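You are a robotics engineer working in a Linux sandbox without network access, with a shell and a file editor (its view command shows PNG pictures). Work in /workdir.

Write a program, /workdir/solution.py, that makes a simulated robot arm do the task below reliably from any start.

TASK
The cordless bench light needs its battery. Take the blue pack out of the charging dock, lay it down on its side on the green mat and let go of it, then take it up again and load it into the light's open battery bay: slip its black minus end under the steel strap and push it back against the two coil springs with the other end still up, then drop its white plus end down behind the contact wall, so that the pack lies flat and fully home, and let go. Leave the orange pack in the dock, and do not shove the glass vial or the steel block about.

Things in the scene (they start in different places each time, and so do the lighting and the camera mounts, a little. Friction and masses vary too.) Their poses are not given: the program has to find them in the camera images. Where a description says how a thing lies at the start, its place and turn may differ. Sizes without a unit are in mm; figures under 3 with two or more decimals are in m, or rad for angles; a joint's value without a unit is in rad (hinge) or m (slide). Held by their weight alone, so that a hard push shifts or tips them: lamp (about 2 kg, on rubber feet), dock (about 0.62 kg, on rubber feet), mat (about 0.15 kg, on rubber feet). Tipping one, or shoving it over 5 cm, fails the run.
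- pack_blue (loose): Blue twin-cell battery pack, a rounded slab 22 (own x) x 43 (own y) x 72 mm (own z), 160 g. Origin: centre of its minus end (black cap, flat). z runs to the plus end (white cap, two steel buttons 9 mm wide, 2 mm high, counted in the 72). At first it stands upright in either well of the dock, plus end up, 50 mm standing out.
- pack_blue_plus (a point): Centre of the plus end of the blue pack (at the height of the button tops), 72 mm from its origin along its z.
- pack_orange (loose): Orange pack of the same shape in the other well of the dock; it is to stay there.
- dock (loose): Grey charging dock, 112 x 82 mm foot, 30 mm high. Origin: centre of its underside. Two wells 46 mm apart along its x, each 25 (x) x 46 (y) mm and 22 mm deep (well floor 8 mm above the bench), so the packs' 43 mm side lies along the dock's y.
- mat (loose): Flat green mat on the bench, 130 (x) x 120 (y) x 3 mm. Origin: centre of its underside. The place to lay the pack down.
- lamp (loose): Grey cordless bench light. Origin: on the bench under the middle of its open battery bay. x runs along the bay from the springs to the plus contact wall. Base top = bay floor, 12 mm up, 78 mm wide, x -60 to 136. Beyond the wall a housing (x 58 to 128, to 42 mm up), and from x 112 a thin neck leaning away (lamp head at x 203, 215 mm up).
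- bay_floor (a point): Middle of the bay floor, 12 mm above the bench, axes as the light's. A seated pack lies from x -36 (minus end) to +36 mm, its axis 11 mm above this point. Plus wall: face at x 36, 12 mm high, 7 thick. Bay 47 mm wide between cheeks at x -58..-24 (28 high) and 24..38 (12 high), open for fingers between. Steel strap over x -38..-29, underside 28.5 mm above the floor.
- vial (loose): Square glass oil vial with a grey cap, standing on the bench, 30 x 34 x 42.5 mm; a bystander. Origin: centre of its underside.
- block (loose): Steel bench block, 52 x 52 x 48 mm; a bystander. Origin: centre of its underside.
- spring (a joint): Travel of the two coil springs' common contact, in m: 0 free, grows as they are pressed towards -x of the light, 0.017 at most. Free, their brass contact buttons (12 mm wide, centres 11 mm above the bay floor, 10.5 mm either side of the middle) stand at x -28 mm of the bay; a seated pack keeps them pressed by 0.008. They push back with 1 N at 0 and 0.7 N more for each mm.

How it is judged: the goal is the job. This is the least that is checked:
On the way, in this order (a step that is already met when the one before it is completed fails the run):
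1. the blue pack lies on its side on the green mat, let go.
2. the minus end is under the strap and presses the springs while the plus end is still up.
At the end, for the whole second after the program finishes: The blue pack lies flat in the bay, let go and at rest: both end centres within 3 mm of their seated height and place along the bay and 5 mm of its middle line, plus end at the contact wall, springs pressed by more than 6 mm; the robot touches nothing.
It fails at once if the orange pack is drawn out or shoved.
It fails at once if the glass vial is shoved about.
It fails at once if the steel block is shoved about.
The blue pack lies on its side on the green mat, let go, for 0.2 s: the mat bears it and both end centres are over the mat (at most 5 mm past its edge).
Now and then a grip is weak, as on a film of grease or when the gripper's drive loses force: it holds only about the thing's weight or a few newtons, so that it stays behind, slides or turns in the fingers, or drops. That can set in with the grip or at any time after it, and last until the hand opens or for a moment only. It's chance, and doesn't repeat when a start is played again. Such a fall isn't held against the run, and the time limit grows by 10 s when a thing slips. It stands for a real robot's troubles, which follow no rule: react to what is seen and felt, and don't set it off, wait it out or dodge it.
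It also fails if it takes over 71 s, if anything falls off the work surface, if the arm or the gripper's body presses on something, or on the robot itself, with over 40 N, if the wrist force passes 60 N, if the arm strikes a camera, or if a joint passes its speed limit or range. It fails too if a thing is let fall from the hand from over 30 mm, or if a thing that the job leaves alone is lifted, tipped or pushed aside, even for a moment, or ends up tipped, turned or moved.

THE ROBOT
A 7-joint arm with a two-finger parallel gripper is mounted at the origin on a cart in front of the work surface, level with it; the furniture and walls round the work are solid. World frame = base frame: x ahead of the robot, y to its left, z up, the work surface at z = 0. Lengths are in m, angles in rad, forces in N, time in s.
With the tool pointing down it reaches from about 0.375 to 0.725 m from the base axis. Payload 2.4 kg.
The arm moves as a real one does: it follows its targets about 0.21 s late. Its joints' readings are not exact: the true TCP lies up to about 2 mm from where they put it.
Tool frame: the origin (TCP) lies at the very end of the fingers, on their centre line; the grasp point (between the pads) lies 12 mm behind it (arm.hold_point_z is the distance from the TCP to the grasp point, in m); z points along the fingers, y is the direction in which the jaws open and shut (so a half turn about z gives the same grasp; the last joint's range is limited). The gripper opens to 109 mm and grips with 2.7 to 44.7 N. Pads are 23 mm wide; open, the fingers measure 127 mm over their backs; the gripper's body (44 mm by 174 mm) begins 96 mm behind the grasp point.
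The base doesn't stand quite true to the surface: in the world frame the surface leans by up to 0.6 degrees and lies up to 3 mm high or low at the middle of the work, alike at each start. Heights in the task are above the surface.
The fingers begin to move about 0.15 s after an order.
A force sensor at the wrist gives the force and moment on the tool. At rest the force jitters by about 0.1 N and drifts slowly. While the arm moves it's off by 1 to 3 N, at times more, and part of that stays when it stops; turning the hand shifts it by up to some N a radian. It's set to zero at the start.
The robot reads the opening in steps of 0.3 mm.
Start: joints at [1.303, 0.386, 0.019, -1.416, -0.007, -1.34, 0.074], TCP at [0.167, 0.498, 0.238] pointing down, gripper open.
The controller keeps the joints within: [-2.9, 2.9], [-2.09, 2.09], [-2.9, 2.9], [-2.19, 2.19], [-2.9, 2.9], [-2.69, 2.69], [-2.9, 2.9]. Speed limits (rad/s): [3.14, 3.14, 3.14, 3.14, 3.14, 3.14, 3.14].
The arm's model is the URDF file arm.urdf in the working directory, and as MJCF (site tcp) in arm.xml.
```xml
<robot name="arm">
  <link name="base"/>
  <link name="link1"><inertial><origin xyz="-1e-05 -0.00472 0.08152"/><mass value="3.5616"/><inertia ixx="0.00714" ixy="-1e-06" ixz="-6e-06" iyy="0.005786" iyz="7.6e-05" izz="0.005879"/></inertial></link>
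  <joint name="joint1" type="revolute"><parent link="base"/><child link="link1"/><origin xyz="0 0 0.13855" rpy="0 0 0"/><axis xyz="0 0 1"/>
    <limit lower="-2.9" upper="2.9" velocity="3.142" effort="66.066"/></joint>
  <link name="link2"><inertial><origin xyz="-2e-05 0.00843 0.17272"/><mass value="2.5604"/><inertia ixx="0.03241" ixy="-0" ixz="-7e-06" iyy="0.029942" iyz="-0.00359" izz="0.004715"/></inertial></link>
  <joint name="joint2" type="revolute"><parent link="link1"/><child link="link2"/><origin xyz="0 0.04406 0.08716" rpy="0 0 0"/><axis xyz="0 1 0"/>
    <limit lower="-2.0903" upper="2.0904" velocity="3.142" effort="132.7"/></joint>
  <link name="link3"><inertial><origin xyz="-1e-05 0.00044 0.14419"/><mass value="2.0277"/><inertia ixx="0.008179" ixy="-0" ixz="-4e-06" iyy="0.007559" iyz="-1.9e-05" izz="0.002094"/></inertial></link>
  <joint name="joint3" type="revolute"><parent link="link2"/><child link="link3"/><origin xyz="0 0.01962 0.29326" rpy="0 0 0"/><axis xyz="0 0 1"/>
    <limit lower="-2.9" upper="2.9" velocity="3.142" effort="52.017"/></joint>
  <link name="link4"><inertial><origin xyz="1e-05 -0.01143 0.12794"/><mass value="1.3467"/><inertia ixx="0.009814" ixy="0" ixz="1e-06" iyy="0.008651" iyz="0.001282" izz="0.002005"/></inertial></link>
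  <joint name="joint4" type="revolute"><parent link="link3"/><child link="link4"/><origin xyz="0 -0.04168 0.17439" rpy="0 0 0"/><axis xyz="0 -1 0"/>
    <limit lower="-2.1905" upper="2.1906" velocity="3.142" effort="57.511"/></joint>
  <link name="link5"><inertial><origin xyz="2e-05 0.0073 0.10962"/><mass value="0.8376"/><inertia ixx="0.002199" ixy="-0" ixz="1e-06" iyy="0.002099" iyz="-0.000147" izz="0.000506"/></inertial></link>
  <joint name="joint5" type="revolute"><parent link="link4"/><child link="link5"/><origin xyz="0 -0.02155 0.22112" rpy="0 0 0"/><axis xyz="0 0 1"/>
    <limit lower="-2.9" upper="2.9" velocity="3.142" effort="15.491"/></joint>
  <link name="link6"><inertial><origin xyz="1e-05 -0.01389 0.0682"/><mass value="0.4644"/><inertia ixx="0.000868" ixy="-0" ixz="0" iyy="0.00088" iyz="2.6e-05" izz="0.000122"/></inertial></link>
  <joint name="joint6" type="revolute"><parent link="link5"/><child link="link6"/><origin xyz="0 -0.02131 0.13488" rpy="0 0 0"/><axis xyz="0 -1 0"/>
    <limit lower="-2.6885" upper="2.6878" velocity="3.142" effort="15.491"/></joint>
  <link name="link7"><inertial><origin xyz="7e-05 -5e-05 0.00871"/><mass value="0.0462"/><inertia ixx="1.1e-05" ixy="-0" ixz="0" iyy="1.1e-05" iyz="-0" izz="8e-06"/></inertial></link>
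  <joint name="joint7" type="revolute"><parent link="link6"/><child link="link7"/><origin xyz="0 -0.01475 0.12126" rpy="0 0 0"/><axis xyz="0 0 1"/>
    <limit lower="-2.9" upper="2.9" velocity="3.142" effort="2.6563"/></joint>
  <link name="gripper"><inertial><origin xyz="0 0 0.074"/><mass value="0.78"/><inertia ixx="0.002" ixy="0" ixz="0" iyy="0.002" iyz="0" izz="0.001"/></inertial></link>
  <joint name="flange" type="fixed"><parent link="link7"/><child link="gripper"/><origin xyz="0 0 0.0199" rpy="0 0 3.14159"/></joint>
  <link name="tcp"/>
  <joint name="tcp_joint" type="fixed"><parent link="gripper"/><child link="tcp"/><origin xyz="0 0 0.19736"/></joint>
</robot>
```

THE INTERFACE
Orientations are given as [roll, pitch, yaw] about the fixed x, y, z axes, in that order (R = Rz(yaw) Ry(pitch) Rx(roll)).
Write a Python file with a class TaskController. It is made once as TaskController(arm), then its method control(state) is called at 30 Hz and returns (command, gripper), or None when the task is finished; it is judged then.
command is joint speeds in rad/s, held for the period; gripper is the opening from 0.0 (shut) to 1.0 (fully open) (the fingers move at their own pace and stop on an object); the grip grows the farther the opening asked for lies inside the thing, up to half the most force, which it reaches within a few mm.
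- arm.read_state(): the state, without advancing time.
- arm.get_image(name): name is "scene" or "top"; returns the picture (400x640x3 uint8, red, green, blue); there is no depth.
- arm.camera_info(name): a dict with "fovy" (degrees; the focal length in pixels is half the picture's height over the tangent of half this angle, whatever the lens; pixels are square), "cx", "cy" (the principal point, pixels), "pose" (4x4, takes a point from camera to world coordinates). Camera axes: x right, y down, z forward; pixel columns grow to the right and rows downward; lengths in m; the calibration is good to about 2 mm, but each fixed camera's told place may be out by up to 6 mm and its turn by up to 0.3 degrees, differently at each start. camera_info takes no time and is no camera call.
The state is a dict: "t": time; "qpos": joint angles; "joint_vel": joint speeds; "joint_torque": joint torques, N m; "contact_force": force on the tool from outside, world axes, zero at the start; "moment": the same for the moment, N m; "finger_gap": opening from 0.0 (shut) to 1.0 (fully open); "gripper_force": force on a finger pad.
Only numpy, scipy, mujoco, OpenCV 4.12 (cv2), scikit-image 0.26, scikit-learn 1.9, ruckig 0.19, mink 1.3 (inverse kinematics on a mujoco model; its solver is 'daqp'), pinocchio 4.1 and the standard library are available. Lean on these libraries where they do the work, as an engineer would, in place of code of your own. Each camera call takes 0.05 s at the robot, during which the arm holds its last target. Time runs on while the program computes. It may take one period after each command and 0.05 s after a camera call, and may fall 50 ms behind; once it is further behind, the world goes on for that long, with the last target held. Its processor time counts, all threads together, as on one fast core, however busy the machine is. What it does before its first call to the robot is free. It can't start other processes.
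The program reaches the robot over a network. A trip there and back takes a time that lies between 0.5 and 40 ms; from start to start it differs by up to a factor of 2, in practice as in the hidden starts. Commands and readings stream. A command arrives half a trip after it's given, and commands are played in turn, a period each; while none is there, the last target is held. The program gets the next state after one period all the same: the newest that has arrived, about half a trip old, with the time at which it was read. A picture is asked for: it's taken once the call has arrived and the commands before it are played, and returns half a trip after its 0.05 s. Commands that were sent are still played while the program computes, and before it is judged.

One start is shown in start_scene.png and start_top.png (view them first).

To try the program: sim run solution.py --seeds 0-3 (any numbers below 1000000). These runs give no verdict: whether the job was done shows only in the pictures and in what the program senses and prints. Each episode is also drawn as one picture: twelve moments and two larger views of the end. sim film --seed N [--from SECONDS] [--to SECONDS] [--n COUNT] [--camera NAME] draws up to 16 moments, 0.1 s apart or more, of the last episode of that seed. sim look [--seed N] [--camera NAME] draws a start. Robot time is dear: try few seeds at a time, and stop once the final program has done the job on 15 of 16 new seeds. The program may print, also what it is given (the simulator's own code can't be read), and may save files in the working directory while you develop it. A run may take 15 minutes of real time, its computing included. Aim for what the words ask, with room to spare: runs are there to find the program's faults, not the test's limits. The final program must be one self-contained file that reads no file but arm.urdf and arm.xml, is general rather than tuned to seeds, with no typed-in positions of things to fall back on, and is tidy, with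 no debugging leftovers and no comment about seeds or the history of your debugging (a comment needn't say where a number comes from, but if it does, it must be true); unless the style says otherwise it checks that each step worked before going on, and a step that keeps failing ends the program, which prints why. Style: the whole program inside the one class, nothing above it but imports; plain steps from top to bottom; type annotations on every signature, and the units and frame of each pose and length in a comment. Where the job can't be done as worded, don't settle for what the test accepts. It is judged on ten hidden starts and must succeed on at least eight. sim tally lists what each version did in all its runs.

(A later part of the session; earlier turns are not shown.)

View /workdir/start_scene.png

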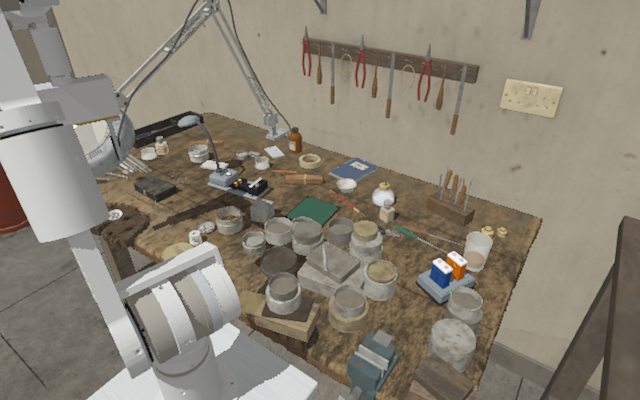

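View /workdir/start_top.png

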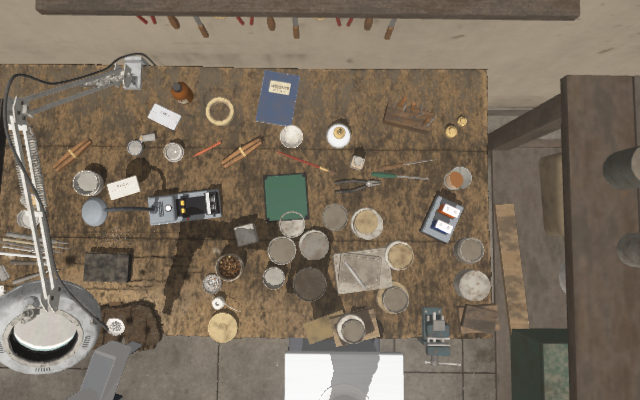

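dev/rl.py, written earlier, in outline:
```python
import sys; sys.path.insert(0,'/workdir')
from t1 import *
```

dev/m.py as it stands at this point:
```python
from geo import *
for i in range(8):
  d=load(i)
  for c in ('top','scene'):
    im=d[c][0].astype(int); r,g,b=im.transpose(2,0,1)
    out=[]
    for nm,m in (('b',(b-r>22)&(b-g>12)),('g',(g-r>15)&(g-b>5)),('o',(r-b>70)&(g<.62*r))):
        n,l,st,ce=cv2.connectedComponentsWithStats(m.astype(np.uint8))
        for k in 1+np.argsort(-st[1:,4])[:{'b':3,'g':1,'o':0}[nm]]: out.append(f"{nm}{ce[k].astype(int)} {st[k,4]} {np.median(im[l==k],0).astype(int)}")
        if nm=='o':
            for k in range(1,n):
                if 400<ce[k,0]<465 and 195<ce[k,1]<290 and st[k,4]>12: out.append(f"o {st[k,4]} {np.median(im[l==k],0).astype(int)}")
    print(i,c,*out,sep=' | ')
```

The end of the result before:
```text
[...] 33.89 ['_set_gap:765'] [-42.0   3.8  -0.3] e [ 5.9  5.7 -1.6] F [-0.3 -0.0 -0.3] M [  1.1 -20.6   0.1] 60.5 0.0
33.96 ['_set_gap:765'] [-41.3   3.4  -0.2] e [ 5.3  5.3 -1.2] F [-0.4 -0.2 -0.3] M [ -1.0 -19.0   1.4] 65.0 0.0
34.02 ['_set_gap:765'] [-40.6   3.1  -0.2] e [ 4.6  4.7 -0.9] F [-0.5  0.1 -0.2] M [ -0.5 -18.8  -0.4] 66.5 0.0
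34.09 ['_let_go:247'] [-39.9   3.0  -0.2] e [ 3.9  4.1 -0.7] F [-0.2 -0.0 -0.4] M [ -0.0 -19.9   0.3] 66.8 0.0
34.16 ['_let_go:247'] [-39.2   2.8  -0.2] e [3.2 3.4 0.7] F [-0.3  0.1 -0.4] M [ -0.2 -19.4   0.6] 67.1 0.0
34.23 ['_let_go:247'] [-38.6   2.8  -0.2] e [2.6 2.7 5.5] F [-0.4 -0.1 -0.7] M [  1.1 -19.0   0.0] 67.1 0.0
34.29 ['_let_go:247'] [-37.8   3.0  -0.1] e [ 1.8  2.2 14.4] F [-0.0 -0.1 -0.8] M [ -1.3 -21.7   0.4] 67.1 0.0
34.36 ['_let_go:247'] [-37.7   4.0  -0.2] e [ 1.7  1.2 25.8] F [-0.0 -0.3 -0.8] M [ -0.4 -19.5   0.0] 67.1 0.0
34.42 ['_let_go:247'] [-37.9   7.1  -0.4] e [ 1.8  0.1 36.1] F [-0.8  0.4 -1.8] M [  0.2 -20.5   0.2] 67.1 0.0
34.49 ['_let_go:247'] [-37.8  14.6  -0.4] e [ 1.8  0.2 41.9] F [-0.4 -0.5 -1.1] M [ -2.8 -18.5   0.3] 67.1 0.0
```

```bash
cd /workdir; cat > dev/m.py <<'E'
from rl import *
from scipy.optimize import least_squares
np.set_printoptions(precision=2)
R,c=open_run(0)
log,shots=pickle.load(open('data/ex1.pkl','rb'))
ex=[]
for s in shots[1:]:
    c.arm=Arm({'state':s['st'],**{n:[s[n]] for n in c.CAMERAS}}); ex.append(c._look())
V=R['views'][1:]+ex
cam=dict(R['snaps'][-1]['camera']); c.camera=cam
for it in range(3):
  for n in c.CAMERAS:
    told=R['info'][n]['pose']; E=[c._edges(v,n,v['hand'],v['tool'],v['links'],1.5) for v in V]
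    x=c._least_squares(lambda x:np.concatenate([c._misfit(n,told@c._pose(x[:3],x[3:]),v['tool'],e) for v,e in zip(V,E)]),np.array([.004]*3+[.003]*3))
    cam[n]=told@c._pose(x[:3],x[3:])
    if it==2:
        print(n,x*1e3)
        for v,(p,f,nn,w) in zip(V,E):
            r=((c._project(n,cam[n],c._apply(v['tool'],p))-f)*nn).sum(1); body=p[:,2]<-.11
            print('  ',v['tool'][:3,3]*1e3,*[(int((w[m]>.3).sum()),least_squares(lambda d:np.r_[(r+nn@d)[m]*w[m],d*.3],[0,0],loss='cauchy',f_scale=.3).x) for m in (body,~body)])
pickle.dump(cam,open('data/cam0.pkl','wb'))
for s in R['snaps']:
    P=s['pose'][:3,3]; v=R['views'][s['i']]
    d=[c._project(n,s['camera'][n],P)-c._project(n,cam[n],P) for n in c.CAMERAS]
    print(round(s['t'],1),len(s['shape']),'cam err px',*d,'was',P*1e3,'now',c._fit(v,s['shape'],s['pose'],s['slack'],s['others'],(2,1.5,1,1))[:3,3]*1e3)
E
python dev/m.py
```

```text
top [-5.25  1.34  2.81 -2.68  5.42 -1.81]
   [564.29 -89.59 120.92] (105, array([0.30, 0.18])) (54, array([0.99, 0.94]))
   [ 538.15 -225.69  104.82] (92, array([-0.23,  0.01])) (38, array([ 0.07, -0.15]))
   [575.94 172.88  88.35] (177, array([0.35, 0.00])) (177, array([ 1.29, -0.30]))
   [590.24 103.29  70.42] (160, array([-0.51,  0.13])) (179, array([ 0.53, -0.05]))
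   [574.07 187.72  52.79] (63, array([ 0.16, -0.14])) (28, array([ 0.84, -0.31]))
   [535.84 411.97  73.82] (87, array([-0.16, -0.48])) (87, array([0.73, 0.18]))
   [530.38 387.35 110.78] (125, array([-0.04, -0.01])) (117, array([-0.31, -0.07]))
   [531.13 386.02  67.32] (149, array([-0.00,  0.11])) (147, array([-1.46, -0.35]))
   [529.46 388.38 128.41] (137, array([0.09, 0.14])) (144, array([-1.57, -0.38]))
   [530.84 395.37  64.05] (69, array([-2.16,  1.52])) (61, array([-2.53, -0.90]))
   [ 529.36 -223.41  131.53] (89, array([-0.19,  0.05])) (58, array([0.09, 0.46]))
   [ 529.49 -223.07  131.47] (90, array([-0.09,  0.04])) (31, array([0.29, 0.10]))
   [ 550.17 -123.60  131.13] (173, array([ 0.35, -0.02])) (82, array([0.78, 0.58]))
   [576.26 185.68  59.54] (199, array([-0.01,  0.03])) (172, array([ 0.99, -0.12]))
   [533.15 397.32  81.36] (100, array([ 0.05, -0.35])) (79, array([-0.12,  0.12]))
   [532.68 397.55 101.60] (133, array([-0.06, -0.03])) (109, array([0.41, 0.22]))
scene [-5.93 -1.04  2.99 -2.57  3.96 -2.97]
   [564.29 -89.59 120.92] (178, array([0.14, 0.10])) (135, array([ 0.73, -0.79]))
   [ 538.15 -225.69  104.82] (188, array([-0.03,  0.05])) (153, array([-0.28, -0.06]))
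   [575.94 172.88  88.35] (155, array([-0.14,  0.29])) (86, array([0.12, 0.04]))
   [590.24 103.29  70.42] (163, array([-0.49,  0.44])) (128, array([0.14, 0.18]))
   [574.07 187.72  52.79] (147, array([-0.08,  0.22])) (113, array([ 0.07, -0.19]))
   [535.84 411.97  73.82] (178, array([-0.06, -0.21])) (154, array([-0.04, -1.12]))
   [530.38 387.35 110.78] (199, array([-0.08,  0.05])) (133, array([-0.23, -0.56]))
   [531.13 386.02  67.32] (200, array([0.05, 0.04])) (135, array([ 0.12, -0.30]))
   [529.46 388.38 128.41] (188, array([0.03, 0.15])) (136, array([-0.09, -0.62]))
   [530.84 395.37  64.05] (180, array([-0.66, -0.13])) (148, array([-0.67, -0.82]))
   [ 529.36 -223.41  131.53] (198, array([0.09, 0.04])) (141, array([-0.12, -0.24]))
   [ 529.49 -223.07  131.47] (197, array([ 0.10, -0.01])) (145, array([-0.23,  0.13]))
   [ 550.17 -123.60  131.13] (167, array([ 0.28, -0.22])) (86, array([ 0.15, -0.53]))
   [576.26 185.68  59.54] (151, array([-0.32,  0.44])) (67, array([0.29, 0.06]))
   [533.15 397.32  81.36] (180, array([ 0.04, -0.06])) (164, array([ 0.01, -0.11]))
   [532.68 397.55 101.60] (194, array([0.00, 0.09])) (148, array([-0.05, -0.19]))
2.5 4 cam err px [1.00 0.37] [0.71 0.19] was [ 514.26 -225.90    1.81] now [ 513.23 -227.44    2.89]
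2.5 1 cam err px [1.32 0.70] [0.82 0.56] was [572.21 191.51  -1.61] now [570.31 187.78  -1.44]
2.5 5 cam err px [1.71 0.76] [0.99 0.76] was [531.05 392.58   4.00] now [529.15 388.02   4.63]
4.6 3 cam err px [0.43 0.07] [ 0.09 -0.02] was [ 536.44 -223.93   10.57] now [ 536.20 -224.08   10.91]
10.7 3 cam err px [ 0.68 -0.08] [0.04 0.22] was [565.29 223.31  87.48] now [565.18 221.82  87.32]
14.8 3 cam err px [0.01 0.15] [-0.08  0.44] was [566.37 224.10  17.80] now [566.11 224.34  16.27]
17.8 3 cam err px [ 0.44 -0.02] [0.15 0.19] was [566.44 225.01  14.74] now [566.62 224.07  12.96]
23.9 3 cam err px [-0.01 -0.17] [ 0.07 -0.16] was [524.92 375.43  70.23] now [525.10 375.28  70.86]
23.9 5 cam err px [ 0.07 -0.13] [ 0.09 -0.17] was [528.87 388.55   1.75] now [529.29 388.81  -0.23]
35.4 3 cam err px [0.14 0.02] [0.04 0.02] was [516.85 354.89  37.34] now [516.87 354.32  37.74]
38.2 3 cam err px [ 0.14 -0.03] [ 0.09 -0.01] was [516.77 354.83  37.43] now [516.78 354.30  37.63]
44.1 3 cam err px [ 0.25 -0.04] [0.10 0.04] was [522.84 367.93  21.25] now [522.92 367.22  21.12]
46.2 3 cam err px [ 0.18 -0.02] [-0.14  0.00] was [523.09 367.66  21.09] now [522.95 367.28  21.16]
```

```bash
cd /workdir; cat > dev/m.py <<'E'
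from rl import *
R,c=open_run(0)
for a,b,k in ((1.9,2.6,2),(10.1,11.6,2),(14.2,14.85,2),(27.3,29.2,2),(44.1,47,3)):
  print()
  for l in R['log'][::k]:
    if a<l['t']<b: print('%.2f'%l['t'],l['where'][-1],(l['want']-l['qpos'])*1e3,'q',l['qpos'],c._tool(l['qpos'])[:3,3]*1e3,l['joint_vel']*1e3)
E
python dev/m.py
```

```text

1.97 _move:755 [-37.4  45.2   6.8  32.6  21.9  22.7   0.7] q [-0.3  0.5  0.0 -1.6  0.4 -1.0 -0.5] [545.5 -68.0 132.6] [-314.4  271.5   16.7  201.8   95.0  140.1    7.6]
2.03 _move:755 [-19.9  29.7   6.3  20.8  16.2  14.6   1.0] q [-0.3  0.5  0.0 -1.6  0.4 -1.0 -0.5] [551.8 -78.4 128.4] [-210.5  201.7    7.8  158.3   82.5  101.1   -4.4]
2.10 _wait:775 [-9.1 18.5  5.3 11.8 11.2  9.2  1.1] q [-0.3  0.5  0.0 -1.6  0.4 -1.0 -0.5] [556.6 -84.4 125.5] [-117.1  134.7   20.8  108.5   65.8   62.6   12.6]
2.17 _wait:775 [-3.3 11.3  4.1  6.0  7.9  6.0  1.1] q [-0.3  0.5  0.0 -1.6  0.4 -1.0 -0.5] [559.7 -87.3 123.7] [-59.8  83.8  12.9  67.9  36.8  37.1   2.4]
2.23 _wait:775 [-0.6  7.0  3.5  2.4  5.9  4.7  1.1] q [-0.3  0.5  0.0 -1.6  0.4 -1.0 -0.5] [561.5 -88.6 122.6] [-27.0  50.0   7.9  41.7  22.6  -5.1   0.5]
2.30 _wait:775 [0.7 4.3 3.0 0.3 4.7 6.8 1.2] q [-0.3  0.5  0.0 -1.6  0.4 -1.0 -0.5] [561.8 -88.6 121.9] [-10.2  27.3   4.5  12.0  22.4  13.8  -0.6]
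2.37 _wait:775 [ 1.1  2.7  2.8 -1.0  4.0  4.9  1.3] q [-0.3  0.5  0.0 -1.6  0.4 -1.0 -0.5] [562.9 -89.0 121.5] [-4.4 17.9  1.1 16.0  7.4 18.0 -0.9]
2.43 _wait:775 [ 1.3  1.7  2.8 -1.8  3.5  3.9  1.4] q [-0.3  0.5  0.0 -1.6  0.4 -1.0 -0.5] [563.5 -89.2 121.3] [-1.9 11.1  0.7  9.2  6.3 11.8 -1.2]
2.50 _wait:775 [ 1.4  1.1  2.7 -2.2  3.3  3.3  1.4] q [-0.3  0.5  0.0 -1.6  0.4 -1.0 -0.5] [563.9 -89.4 121.1] [-1.7  7.8  0.2  5.1  2.7  8.3 -0.3]

10.11 _move:755 [ -22.1   11.6    5.4  -69.6   89.3   59.4 -188.9] q [-0.1  0.9  0.1 -1.2  0.8 -1.5 -2.0] [573.3 163.2  99.8] [  -60.3     2.7    27.9  -400.8   482.4   366.8 -1147.2]
10.18 _move:755 [ -18.2   10.9    4.0  -47.5   62.9   39.0 -123.7] q [-0.1  0.9  0.1 -1.3  0.8 -1.5 -2.1] [573.9 168.2  96.9] [ -72.6   24.9   15.9 -307.5  355.1  271.7 -815.2]
10.24 _wait:775 [-13.6   9.1   3.1 -30.2  43.0  24.0 -74.5] q [-0.1  0.9  0.1 -1.3  0.8 -1.4 -2.2] [574.2 170.8  94.2] [ -63.3   24.2   11.9 -210.3  245.1  179.6 -576.0]
10.31 _wait:775 [ -9.7   7.8   2.4 -19.0  29.8  14.5 -41.9] q [-0.1  0.9  0.1 -1.3  0.8 -1.4 -2.2] [574.6 172.0  92.5] [ -52.5   15.4    7.8 -129.4  153.1  110.0 -376.4]
10.38 _wait:775 [ -6.5   6.9   2.3 -12.3  21.0   8.7 -22.4] q [-0.1  0.9  0.1 -1.3  0.8 -1.4 -2.2] [575.1 172.3  91.5] [ -41.5   15.7  -12.4  -80.8  140.0   66.8 -209.0]
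10.44 _wait:775 [ -3.9   5.6   2.9  -7.8  13.7   4.9 -11.7] q [-0.1  0.9  0.1 -1.3  0.9 -1.4 -2.2] [575.7 172.2  90.7] [ -36.5   21.8   -8.9  -54.5   84.2   41.8 -118.1]
10.51 _wait:775 [-1.7  4.2  3.7 -4.8  9.1  2.8 -5.8] q [-0.1  0.9  0.1 -1.3  0.9 -1.4 -2.2] [576.0 171.6  89.8] [-29.7  20.6 -16.1 -35.1  54.2  24.4 -63.5]
10.57 _wait:775 [ 0.4  2.9  4.4 -2.9  6.5  1.5 -2.8] q [-0.1  0.9  0.1 -1.3  0.9 -1.4 -2.2] [576.2 170.7  88.9] [-39.0  18.1  11.7 -22.6  34.8  12.2 -44.1]
10.64 _wait:775 [ 1.6  1.9  3.7 -1.9  4.6  0.7 -1.2] q [-0.2  0.9  0.1 -1.3  0.9 -1.4 -2.2] [576.3 170.8  88.5] [ -4.0  13.5  18.2 -14.5  33.9   2.3 -16.4]
10.71 _move:755 [ 1.6  1.3  2.3 -1.1  2.7  0.5 -0.5] q [-0.2  0.9  0.1 -1.3  0.9 -1.4 -2.2] [576.1 171.9  88.5] [ 3.1  8.9 17.5 -8.8 15.7  4.1 -8.2]
11.10 _move:755 [ 1.1  1.8  0.3 -0.4  0.5  1.4 -1.6] q [-0.2  0.9  0.1 -1.3  0.9 -1.4 -2.2] [575.8 173.7  88.2] [-0.0  0.5  0.5 -0.4  1.9  0.5 -0.2]
11.17 _move:755 [ 0.8  7.9  0.7 -1.9  0.8  6.4 -7.6] q [-0.2  0.9  0.1 -1.3  0.9 -1.4 -2.2] [575.8 173.8  88.2] [ 0.1  3.5  1.2 -1.0  2.9  4.1 -0.2]
11.23 _move:755 [  0.3  16.3   1.2  -3.8   1.2  13.0 -15.3] q [-0.2  0.9  0.1 -1.3  0.9 -1.4 -2.2] [575.9 173.9  87.7] [  0.4  23.4   1.9  -4.5   5.4  20.9 -25.2]
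11.30 _move:755 [ -0.1  23.3   1.6  -5.0   1.5  18.1 -21.4] q [-0.2  0.9  0.1 -1.3  0.9 -1.4 -2.2] [576.0 174.0  85.8] [  0.1  58.8   4.3 -14.1   4.9  50.1 -57.8]
11.37 _move:755 [ -0.6  27.9   1.9  -5.3   1.8  21.3 -25.2] q [-0.2  0.9  0.1 -1.3  0.9 -1.4 -2.2] [575.9 174.1  82.2] [ -0.7  94.1   7.5 -21.5   5.3  73.3 -86.2]
11.43 _move:755 [ -0.8  30.7   2.0  -4.9   2.0  23.1 -27.2] q [-0.2  0.9  0.1 -1.3  0.9 -1.4 -2.3] [575.8 174.3  77.2] [  -3.4  117.3    8.1  -24.2    6.7   89.7 -104.7]
11.50 _move:755 [ -0.9  32.3   2.1  -4.3   2.1  23.9 -28.2] q [-0.2  0.9  0.1 -1.3  0.9 -1.4 -2.3] [575.8 174.3  71.5] [  -6.7  131.5    8.2  -22.8    8.3   98.1 -113.9]
11.57 _move:755 [ -0.8  33.4   2.2  -3.4   2.0  24.2 -28.5] q [-0.2  0.9  0.1 -1.3  0.9 -1.4 -2.3] [575.8 174.2  65.3] [  -7.4  139.0    9.3  -19.7    8.2  103.0 -119.1]

14.23 _move:755 [-21.1  -7.5  -1.6  36.8 -17.4 -45.5  18.4] q [-0.2  1.0  0.1 -1.2  0.8 -1.5 -2.3] [587.1 119.2  55.6] [-200.8  -46.4  -12.6  223.2 -108.1 -280.8  111.2]
14.30 _move:755 [ -8.7  -4.9   0.5  23.5 -11.6 -29.1  12.1] q [-0.2  1.0  0.1 -1.2  0.8 -1.5 -2.3] [589.1 109.4  60.8] [-112.3  -31.3 -159.1  176.5  -55.8 -208.4   56.6]
14.37 _wait:775 [ -2.0  -3.0   5.1  14.1  -6.0 -17.6   6.6] q [-0.2  1.0  0.1 -1.2  0.8 -1.5 -2.3] [589.9 102.1  63.8] [ -63.7  -21.5    5.9  115.8  -40.7 -132.0   55.8]
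14.43 _wait:775 [  0.4  -1.8   4.1   8.2  -3.8 -10.0   3.7] q [-0.3  1.0  0.1 -1.2  0.8 -1.5 -2.3] [590.3 100.5  66.4] [-22.7 -11.9  26.8  65.5 -25.8 -86.0  36.9]
14.50 _wait:775 [ 1.3 -1.2  1.4  4.8 -2.1 -5.7  1.9] q [-0.3  1.0  0.1 -1.2  0.8 -1.5 -2.3] [590.4 100.8  68.2] [ -5.5  -6.6  55.4  38.0 -19.3 -49.2  20.0]
14.57 _wait:775 [ 0.8 -0.9 -1.6  2.9 -1.6 -3.1  1.4] q [-0.3  1.0  0.1 -1.2  0.8 -1.5 -2.3] [590.4 102.3  69.5] [ 30.8  -5.5  -1.0  22.4 -43.2 -19.2   8.8]
14.63 _wait:775 [-1.0 -0.7 -1.6  1.8 -0.8 -1.8  0.7] q [-0.3  1.0  0.1 -1.2  0.8 -1.5 -2.3] [590.2 103.2  69.9] [ 24.3  -3.2  -0.9  12.4 -12.7 -13.1   5.4]
14.70 _wait:775 [-2.5 -0.6 -1.6  1.1 -0.4 -1.0  0.4] q [-0.2  1.0  0.1 -1.2  0.8 -1.5 -2.3] [590.1 103.9  70.1] [19.6 -1.6  0.2  7.5 -4.1 -8.8  4.6]
14.77 _wait:775 [-3.5 -0.5 -1.7  0.8 -0.5 -0.6  0.3] q [-0.2  1.0  0.1 -1.2  0.8 -1.5 -2.3] [590.0 104.6  70.3] [  1.1  -0.7   1.7   2.9  20.7 -10.4  -0.9]

27.36 _move:755 [ 0.1 -1.5 -0.1  1.7 -0.1 -3.4 -2.4] q [ 0.7  0.8  0.0 -1.2  0.0 -1.1 -0.6] [534.4 406.8  29.9] [ 0.2  0.4  0.2  0.5 -0.1  0.0 -2.5]
27.43 _move:755 [  1.7   1.7  -0.4   7.5  -3.5 -10.9   1.0] q [ 0.7  0.8  0.0 -1.2  0.0 -1.1 -0.6] [534.4 406.8  29.9] [ 0.3  0.4  0.4  0.5  0.1 -2.8 -8.4]
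27.49 _move:755 [  6.1  10.9  -1.3  23.9 -12.8 -32.3   9.2] q [ 0.7  0.8  0.0 -1.2  0.0 -1.1 -0.6] [534.4 406.8  29.9] [-0.3 -0.2  0.1  0.0  0.1  0.3  0.7]
27.56 _move:755 [ 11.0  20.5  -2.2  40.3 -22.9 -53.7  18.4] q [ 0.7  0.8  0.0 -1.2  0.0 -1.1 -0.6] [534.3 406.8  30.0] [   3.4   31.6    1.5   67.6  -25.6 -108.4   32.5]
27.62 _move:755 [ 12.9  22.0  -2.7  42.6 -23.8 -52.8  19.1] q [ 0.7  0.9  0.0 -1.2  0.0 -1.1 -0.6] [533.8 405.2  29.8] [  15.9   80.0    0.4  147.7  -84.6 -269.6   69.7]
27.69 _move:755 [ 11.9  16.4  -2.8  32.4 -17.9 -37.6  14.3] q [ 0.7  0.9  0.0 -1.2 -0.0 -1.1 -0.6] [533.7 403.7  29.4] [  21.3  101.3    0.9  183.0 -100.9 -193.2   80.6]
27.76 _wait:775 [ 10.4  10.2  -2.8  21.1 -11.7 -26.4   9.2] q [ 0.7  0.9  0.0 -1.2 -0.0 -1.1 -0.6] [534.9 403.5  29.1] [  22.7   81.0   -0.1  148.7  -80.9 -128.8   66.3]
27.82 _wait:775 [  8.3   5.8  -2.3  12.7  -7.1 -17.7   5.4] q [ 0.7  0.9  0.0 -1.2 -0.0 -1.1 -0.6] [535.5 403.6  29.0] [  44.4   50.6  -10.1   96.6  -61.1 -149.7   23.0]
27.89 _wait:775 [  5.5   3.1  -1.9   7.6  -4.4 -10.7   3.3] q [ 0.7  0.9 -0.0 -1.2 -0.0 -1.1 -0.6] [534.8 404.1  29.0] [ 41.2  29.9  -6.4  59.9 -35.2 -80.4  26.9]
27.96 _wait:775 [ 2.8  1.6 -1.4  4.5 -2.6 -6.4  1.8] q [ 0.7  0.9 -0.0 -1.2 -0.0 -1.1 -0.6] [534.1 404.8  29.1] [ 39.6  15.8  -6.8  35.9 -20.1 -48.2  15.6]
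28.02 _wait:775 [ 0.3  0.8 -1.0  2.6 -1.6 -3.9  1.0] q [ 0.7  0.9 -0.0 -1.2 -0.0 -1.1 -0.6] [533.3 405.7  29.2] [ 37.4   8.6  -5.5  20.0 -11.7 -28.9   9.0]
28.09 _wait:775 [-2.2  0.4 -0.8  1.6 -1.0 -2.4  0.6] q [ 0.7  0.9 -0.0 -1.2 -0.0 -1.1 -0.6] [532.5 406.7  29.3] [ 35.9   4.4  -3.5  11.9  -6.3 -16.8   5.2]
28.16 _wait:775 [-3.4  0.2 -0.8  1.0 -1.1 -1.6  0.6] q [ 0.7  0.9 -0.0 -1.2 -0.0 -1.1 -0.6] [532.0 407.3  29.3] [ -1.1   3.3  -6.4   6.3 -38.7 -10.7  10.1]
28.23 _wait:775 [-2.7  0.0 -0.4  0.7 -0.4 -1.0  0.5] q [ 0.7  0.9 -0.0 -1.2 -0.0 -1.1 -0.6] [532.5 406.6  29.4] [-10.7   1.4  -3.6   2.9  -2.1  -6.2   3.1]
28.29 _wait:775 [-2.1 -0.1 -0.2  0.4 -0.2 -0.5  0.3] q [ 0.7  0.9 -0.0 -1.2 -0.0 -1.1 -0.6] [532.8 406.1  29.5] [-7.8  1.3 -2.1  5.0 -2.4 -8.7  4.4]
28.36 _wait:775 [-1.6 -0.1 -0.0  0.0 -0.1 -0.0 -0.0] q [ 0.7  0.9 -0.0 -1.2 -0.0 -1.1 -0.6] [533.1 405.7  29.6] [-7.4  0.5 -2.5  5.6 -3.8 -7.2  4.0]
28.43 _wait:775 [-1.1 -0.2  0.1 -0.2  0.0  0.4 -0.2] q [ 0.7  0.9 -0.0 -1.2 -0.0 -1.1 -0.6] [533.4 405.3  29.6] [-13.1   1.2  -0.3   3.5   7.9  -3.0   0.9]
28.49 _move:755 [-0.0 -0.3  0.2 -0.8 -0.2  0.3 -0.3] q [ 0.7  0.9 -0.0 -1.2 -0.0 -1.1 -0.6] [533.8 404.6  29.7] [-16.8   0.7  -3.6   2.5  -3.1  -4.2   0.7]
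28.56 _move:755 [ 0.8 -0.6  0.3 -1.8 -1.0 -0.3 -0.2] q [ 0.7  0.9 -0.0 -1.2 -0.0 -1.1 -0.6] [534.3 403.9  29.7] [-13.8   0.2  -1.4   0.7  -1.5  -1.9   1.1]
28.62 _move:755 [ 1.5 -0.9  0.2 -2.7 -1.8 -0.8 -0.1] q [ 0.7  0.9 -0.0 -1.2 -0.0 -1.1 -0.6] [534.6 403.4  29.7] [-10.0   0.3  -0.8   0.2  -4.1  -4.7   1.4]
28.69 _move:755 [ 1.9 -1.2  0.2 -3.7 -2.3 -1.2 -0.0] q [ 0.7  0.9 -0.0 -1.2 -0.0 -1.1 -0.6] [534.9 402.9  29.7] [-7.9  0.2 -0.4  0.9 -8.1 -8.2  2.5]
28.76 _move:755 [ 2.3 -1.5  0.1 -4.7 -2.6 -1.4 -0.0] q [ 0.7  0.9 -0.0 -1.2 -0.0 -1.1 -0.6] [535.1 402.4  29.8] [ -5.9  -0.0  -0.1  -0.0  -5.4 -11.1  17.4]
28.82 _move:755 [ 2.4 -1.7  0.0 -5.6 -3.2 -1.4 -1.0] q [ 0.7  0.9 -0.0 -1.2 -0.0 -1.1 -0.6] [535.0 402.0  29.8] [ -1.6  -0.4   0.2   0.2  -5.3 -10.0   9.3]
28.89 _move:755 [ 2.3 -2.0 -0.1 -6.5 -3.7 -1.5 -0.9] q [ 0.7  0.9 -0.0 -1.2 -0.0 -1.1 -0.6] [534.9 401.7  29.8] [ -0.4   0.0   0.3  -8.1 -10.0  -8.5  -1.5]
28.96 _move:755 [ 2.3 -2.3 -0.1 -6.3 -3.5 -1.5 -0.6] q [ 0.7  0.9 -0.0 -1.2 -0.0 -1.1 -0.6] [534.6 400.9  29.5] [ -2.8  -0.4  -0.8 -22.4 -19.1 -12.0  -1.2]
29.02 _move:755 [ 2.4 -2.5 -0.2 -5.8 -3.3 -1.5 -0.4] q [ 0.7  0.9 -0.0 -1.2 -0.0 -1.1 -0.6] [534.2 399.8  29.1] [ -3.7   0.1   0.3 -22.3 -16.6 -10.2  -0.5]
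29.09 _move:755 [ 2.4 -2.8 -0.3 -5.6 -3.7 -2.4 -0.3] q [ 0.7  0.9 -0.0 -1.2 -0.0 -1.1 -0.6] [534.0 399.3  28.8] [  2.1  -2.4   0.6 -10.0 -12.0  -0.4   0.5]
29.16 _move:755 [ 2.2 -3.0 -0.4 -5.6 -3.6 -2.8 -0.2] q [ 0.7  0.9 -0.0 -1.2 -0.0 -1.1 -0.6] [533.8 398.7  28.6] [ -1.4  -1.1  -0.7 -16.4 -18.1 -10.9   1.5]

44.92 _move:755 [ 3.4 -0.5  1.3 -3.1  0.7  1.8 -0.2] q [ 0.8  1.1 -0.0 -0.6 -0.3 -1.9  2.7] [529.2 388.8 128.4] [ 0.4 -0.3  0.0 -0.1 -1.0  0.7  0.4]
45.02 _move:755 [  1.5 -23.0   1.5 -36.6   7.4  29.9  -1.7] q [ 0.8  1.1 -0.0 -0.6 -0.3 -1.9  2.7] [529.2 388.8 128.4] [ 1.0 -1.4  0.9 -4.5  0.5  4.2  0.8]
45.12 _move:755 [  -5.8  -75.0    1.5 -110.1   24.7   96.2   -6.9] q [ 0.8  1.1 -0.0 -0.6 -0.3 -1.9  2.7] [528.4 389.7 127.4] [  31.5  -87.9   27.7 -223.1   38.1  171.2    8.8]
45.22 _move:755 [ -23.0 -134.9   -1.8 -194.4   47.2  186.9  -14.8] q [ 0.8  1.1 -0.0 -0.6 -0.3 -1.8  2.7] [523.8 393.9 124.5] [  36.1 -317.7  156.9 -543.3   85.5  464.8  -38.8]
45.32 _move:755 [ -53.4 -165.2   -6.9 -275.9   65.1  286.9  -16.4] q [ 0.9  1.0 -0.0 -0.7 -0.3 -1.8  2.7] [515.9 407.2 127.3] [  89.1 -595.5   70.0 -866.2  287.9  858.5  -65.1]
45.42 _move:755 [ -69.5 -151.5   -6.8 -319.7   73.1  362.3  -14.1] q [ 0.8  1.0 -0.0 -0.8 -0.2 -1.7  2.7] [514.5 413.0 129.1] [ -103.4  -695.3    16.9 -1200.6   276.5  1276.4   -62.9]
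45.52 _move:755 [ -70.2 -105.4   -7.1 -299.3   64.1  365.4   -8.2] q [ 0.8  0.9 -0.0 -0.9 -0.2 -1.5  2.7] [515.4 415.9 122.6] [ -161.9  -610.3    22.7 -1346.5   301.4  1550.7   -65.0]
45.62 _move:755 [ -60.5  -58.7   -8.6 -222.5   45.0  287.4   -3.3] q [ 0.8  0.8 -0.0 -1.0 -0.2 -1.4  2.7] [516.1 417.3 106.5] [ -166.1  -400.1    23.4 -1223.4   258.9  1502.7   -36.6]
45.72 _move:755 [ -45.6  -29.3  -10.5 -125.1   24.6  167.0   -0.5] q [ 0.8  0.8 -0.0 -1.1 -0.1 -1.2  2.7] [516.3 416.6  87.1] [-151.9 -204.3   17.5 -875.5  173.9 1123.9  -18.2]
45.82 _wait:775 [-34.1 -15.1 -11.2 -58.4  11.9  81.5  -0.3] q [ 0.8  0.8  0.0 -1.2 -0.1 -1.2  2.7] [516.4 414.1  73.1] [ -55.9  -93.9   12.7 -471.5  109.3  562.0    6.4]
45.92 _wait:775 [-30.3  -8.7 -12.2 -25.5   5.2  39.1  -0.0] q [ 0.8  0.8  0.0 -1.2 -0.1 -1.1  2.7] [515.1 414.1  66.0] [ -25.0  -41.7    4.1 -212.7   40.4  290.0   -2.8]
46.02 _wait:775 [-28.5  -5.3 -11.6 -10.9   2.2  17.5   0.1] q [ 0.8  0.8  0.0 -1.3 -0.1 -1.1  2.7] [515.5 414.2  63.4] [ -6.3 -28.2 -28.7 -91.9  15.2 141.2  -0.7]
46.12 _wait:775 [-22.1  -3.0  -8.7  -4.8   0.8   7.8   3.1] q [ 0.8  0.8 -0.0 -1.3 -0.1 -1.1  2.7] [519.2 410.3  63.1] [-101.0  -18.3  -55.5  -40.3  -11.8   47.2  -24.2]
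46.22 _wait:775 [-11.4  -1.6  -4.6  -2.1   0.7   3.6   2.3] q [ 0.8  0.8 -0.0 -1.3 -0.1 -1.1  2.7] [525.0 403.0  63.6] [-108.8   -9.5  -28.2  -16.6    5.0   27.2    9.6]
46.58 _move:755 [ 1.8  1.1 -0.9 -1.5 -0.2  3.0 -0.6] q [ 0.8  0.8 -0.0 -1.3 -0.1 -1.1  2.7] [531.5 394.7  64.2] [ 0.9 -0.9 -3.4 -0.7 -1.3  2.0 -4.1]
46.67 _move:755 [ 1.8  6.7 -0.8 -7.0 -0.8 13.7  1.1] q [ 0.8  0.8 -0.0 -1.3 -0.1 -1.1  2.7] [531.7 394.6  64.1] [  0.8  -0.3  -2.9 -10.8  -0.5  19.9   0.6]
46.77 _move:755 [  1.8  13.0  -0.8 -11.1  -1.5  21.8   2.8] q [ 0.8  0.8 -0.0 -1.3 -0.1 -1.1  2.7] [532.0 394.8  63.4] [  0.3  -0.3  -3.2 -33.6   0.4  65.1   0.4]
46.88 _move:755 [  1.7  17.3  -0.6 -13.1  -2.1  25.8   3.7] q [ 0.8  0.8 -0.0 -1.3 -0.1 -1.1  2.7] [532.3 395.1  60.8] [  2.5  49.4  -2.1 -52.2   0.2  96.0  13.7]
46.98 _move:755 [  1.4  17.5  -0.6 -13.2  -2.6  27.5   3.8] q [ 0.8  0.8 -0.0 -1.3 -0.1 -1.0  2.7] [531.9 395.1  55.0] [  4.4  71.0  -1.6 -58.6 -11.5 112.1  16.0]
```

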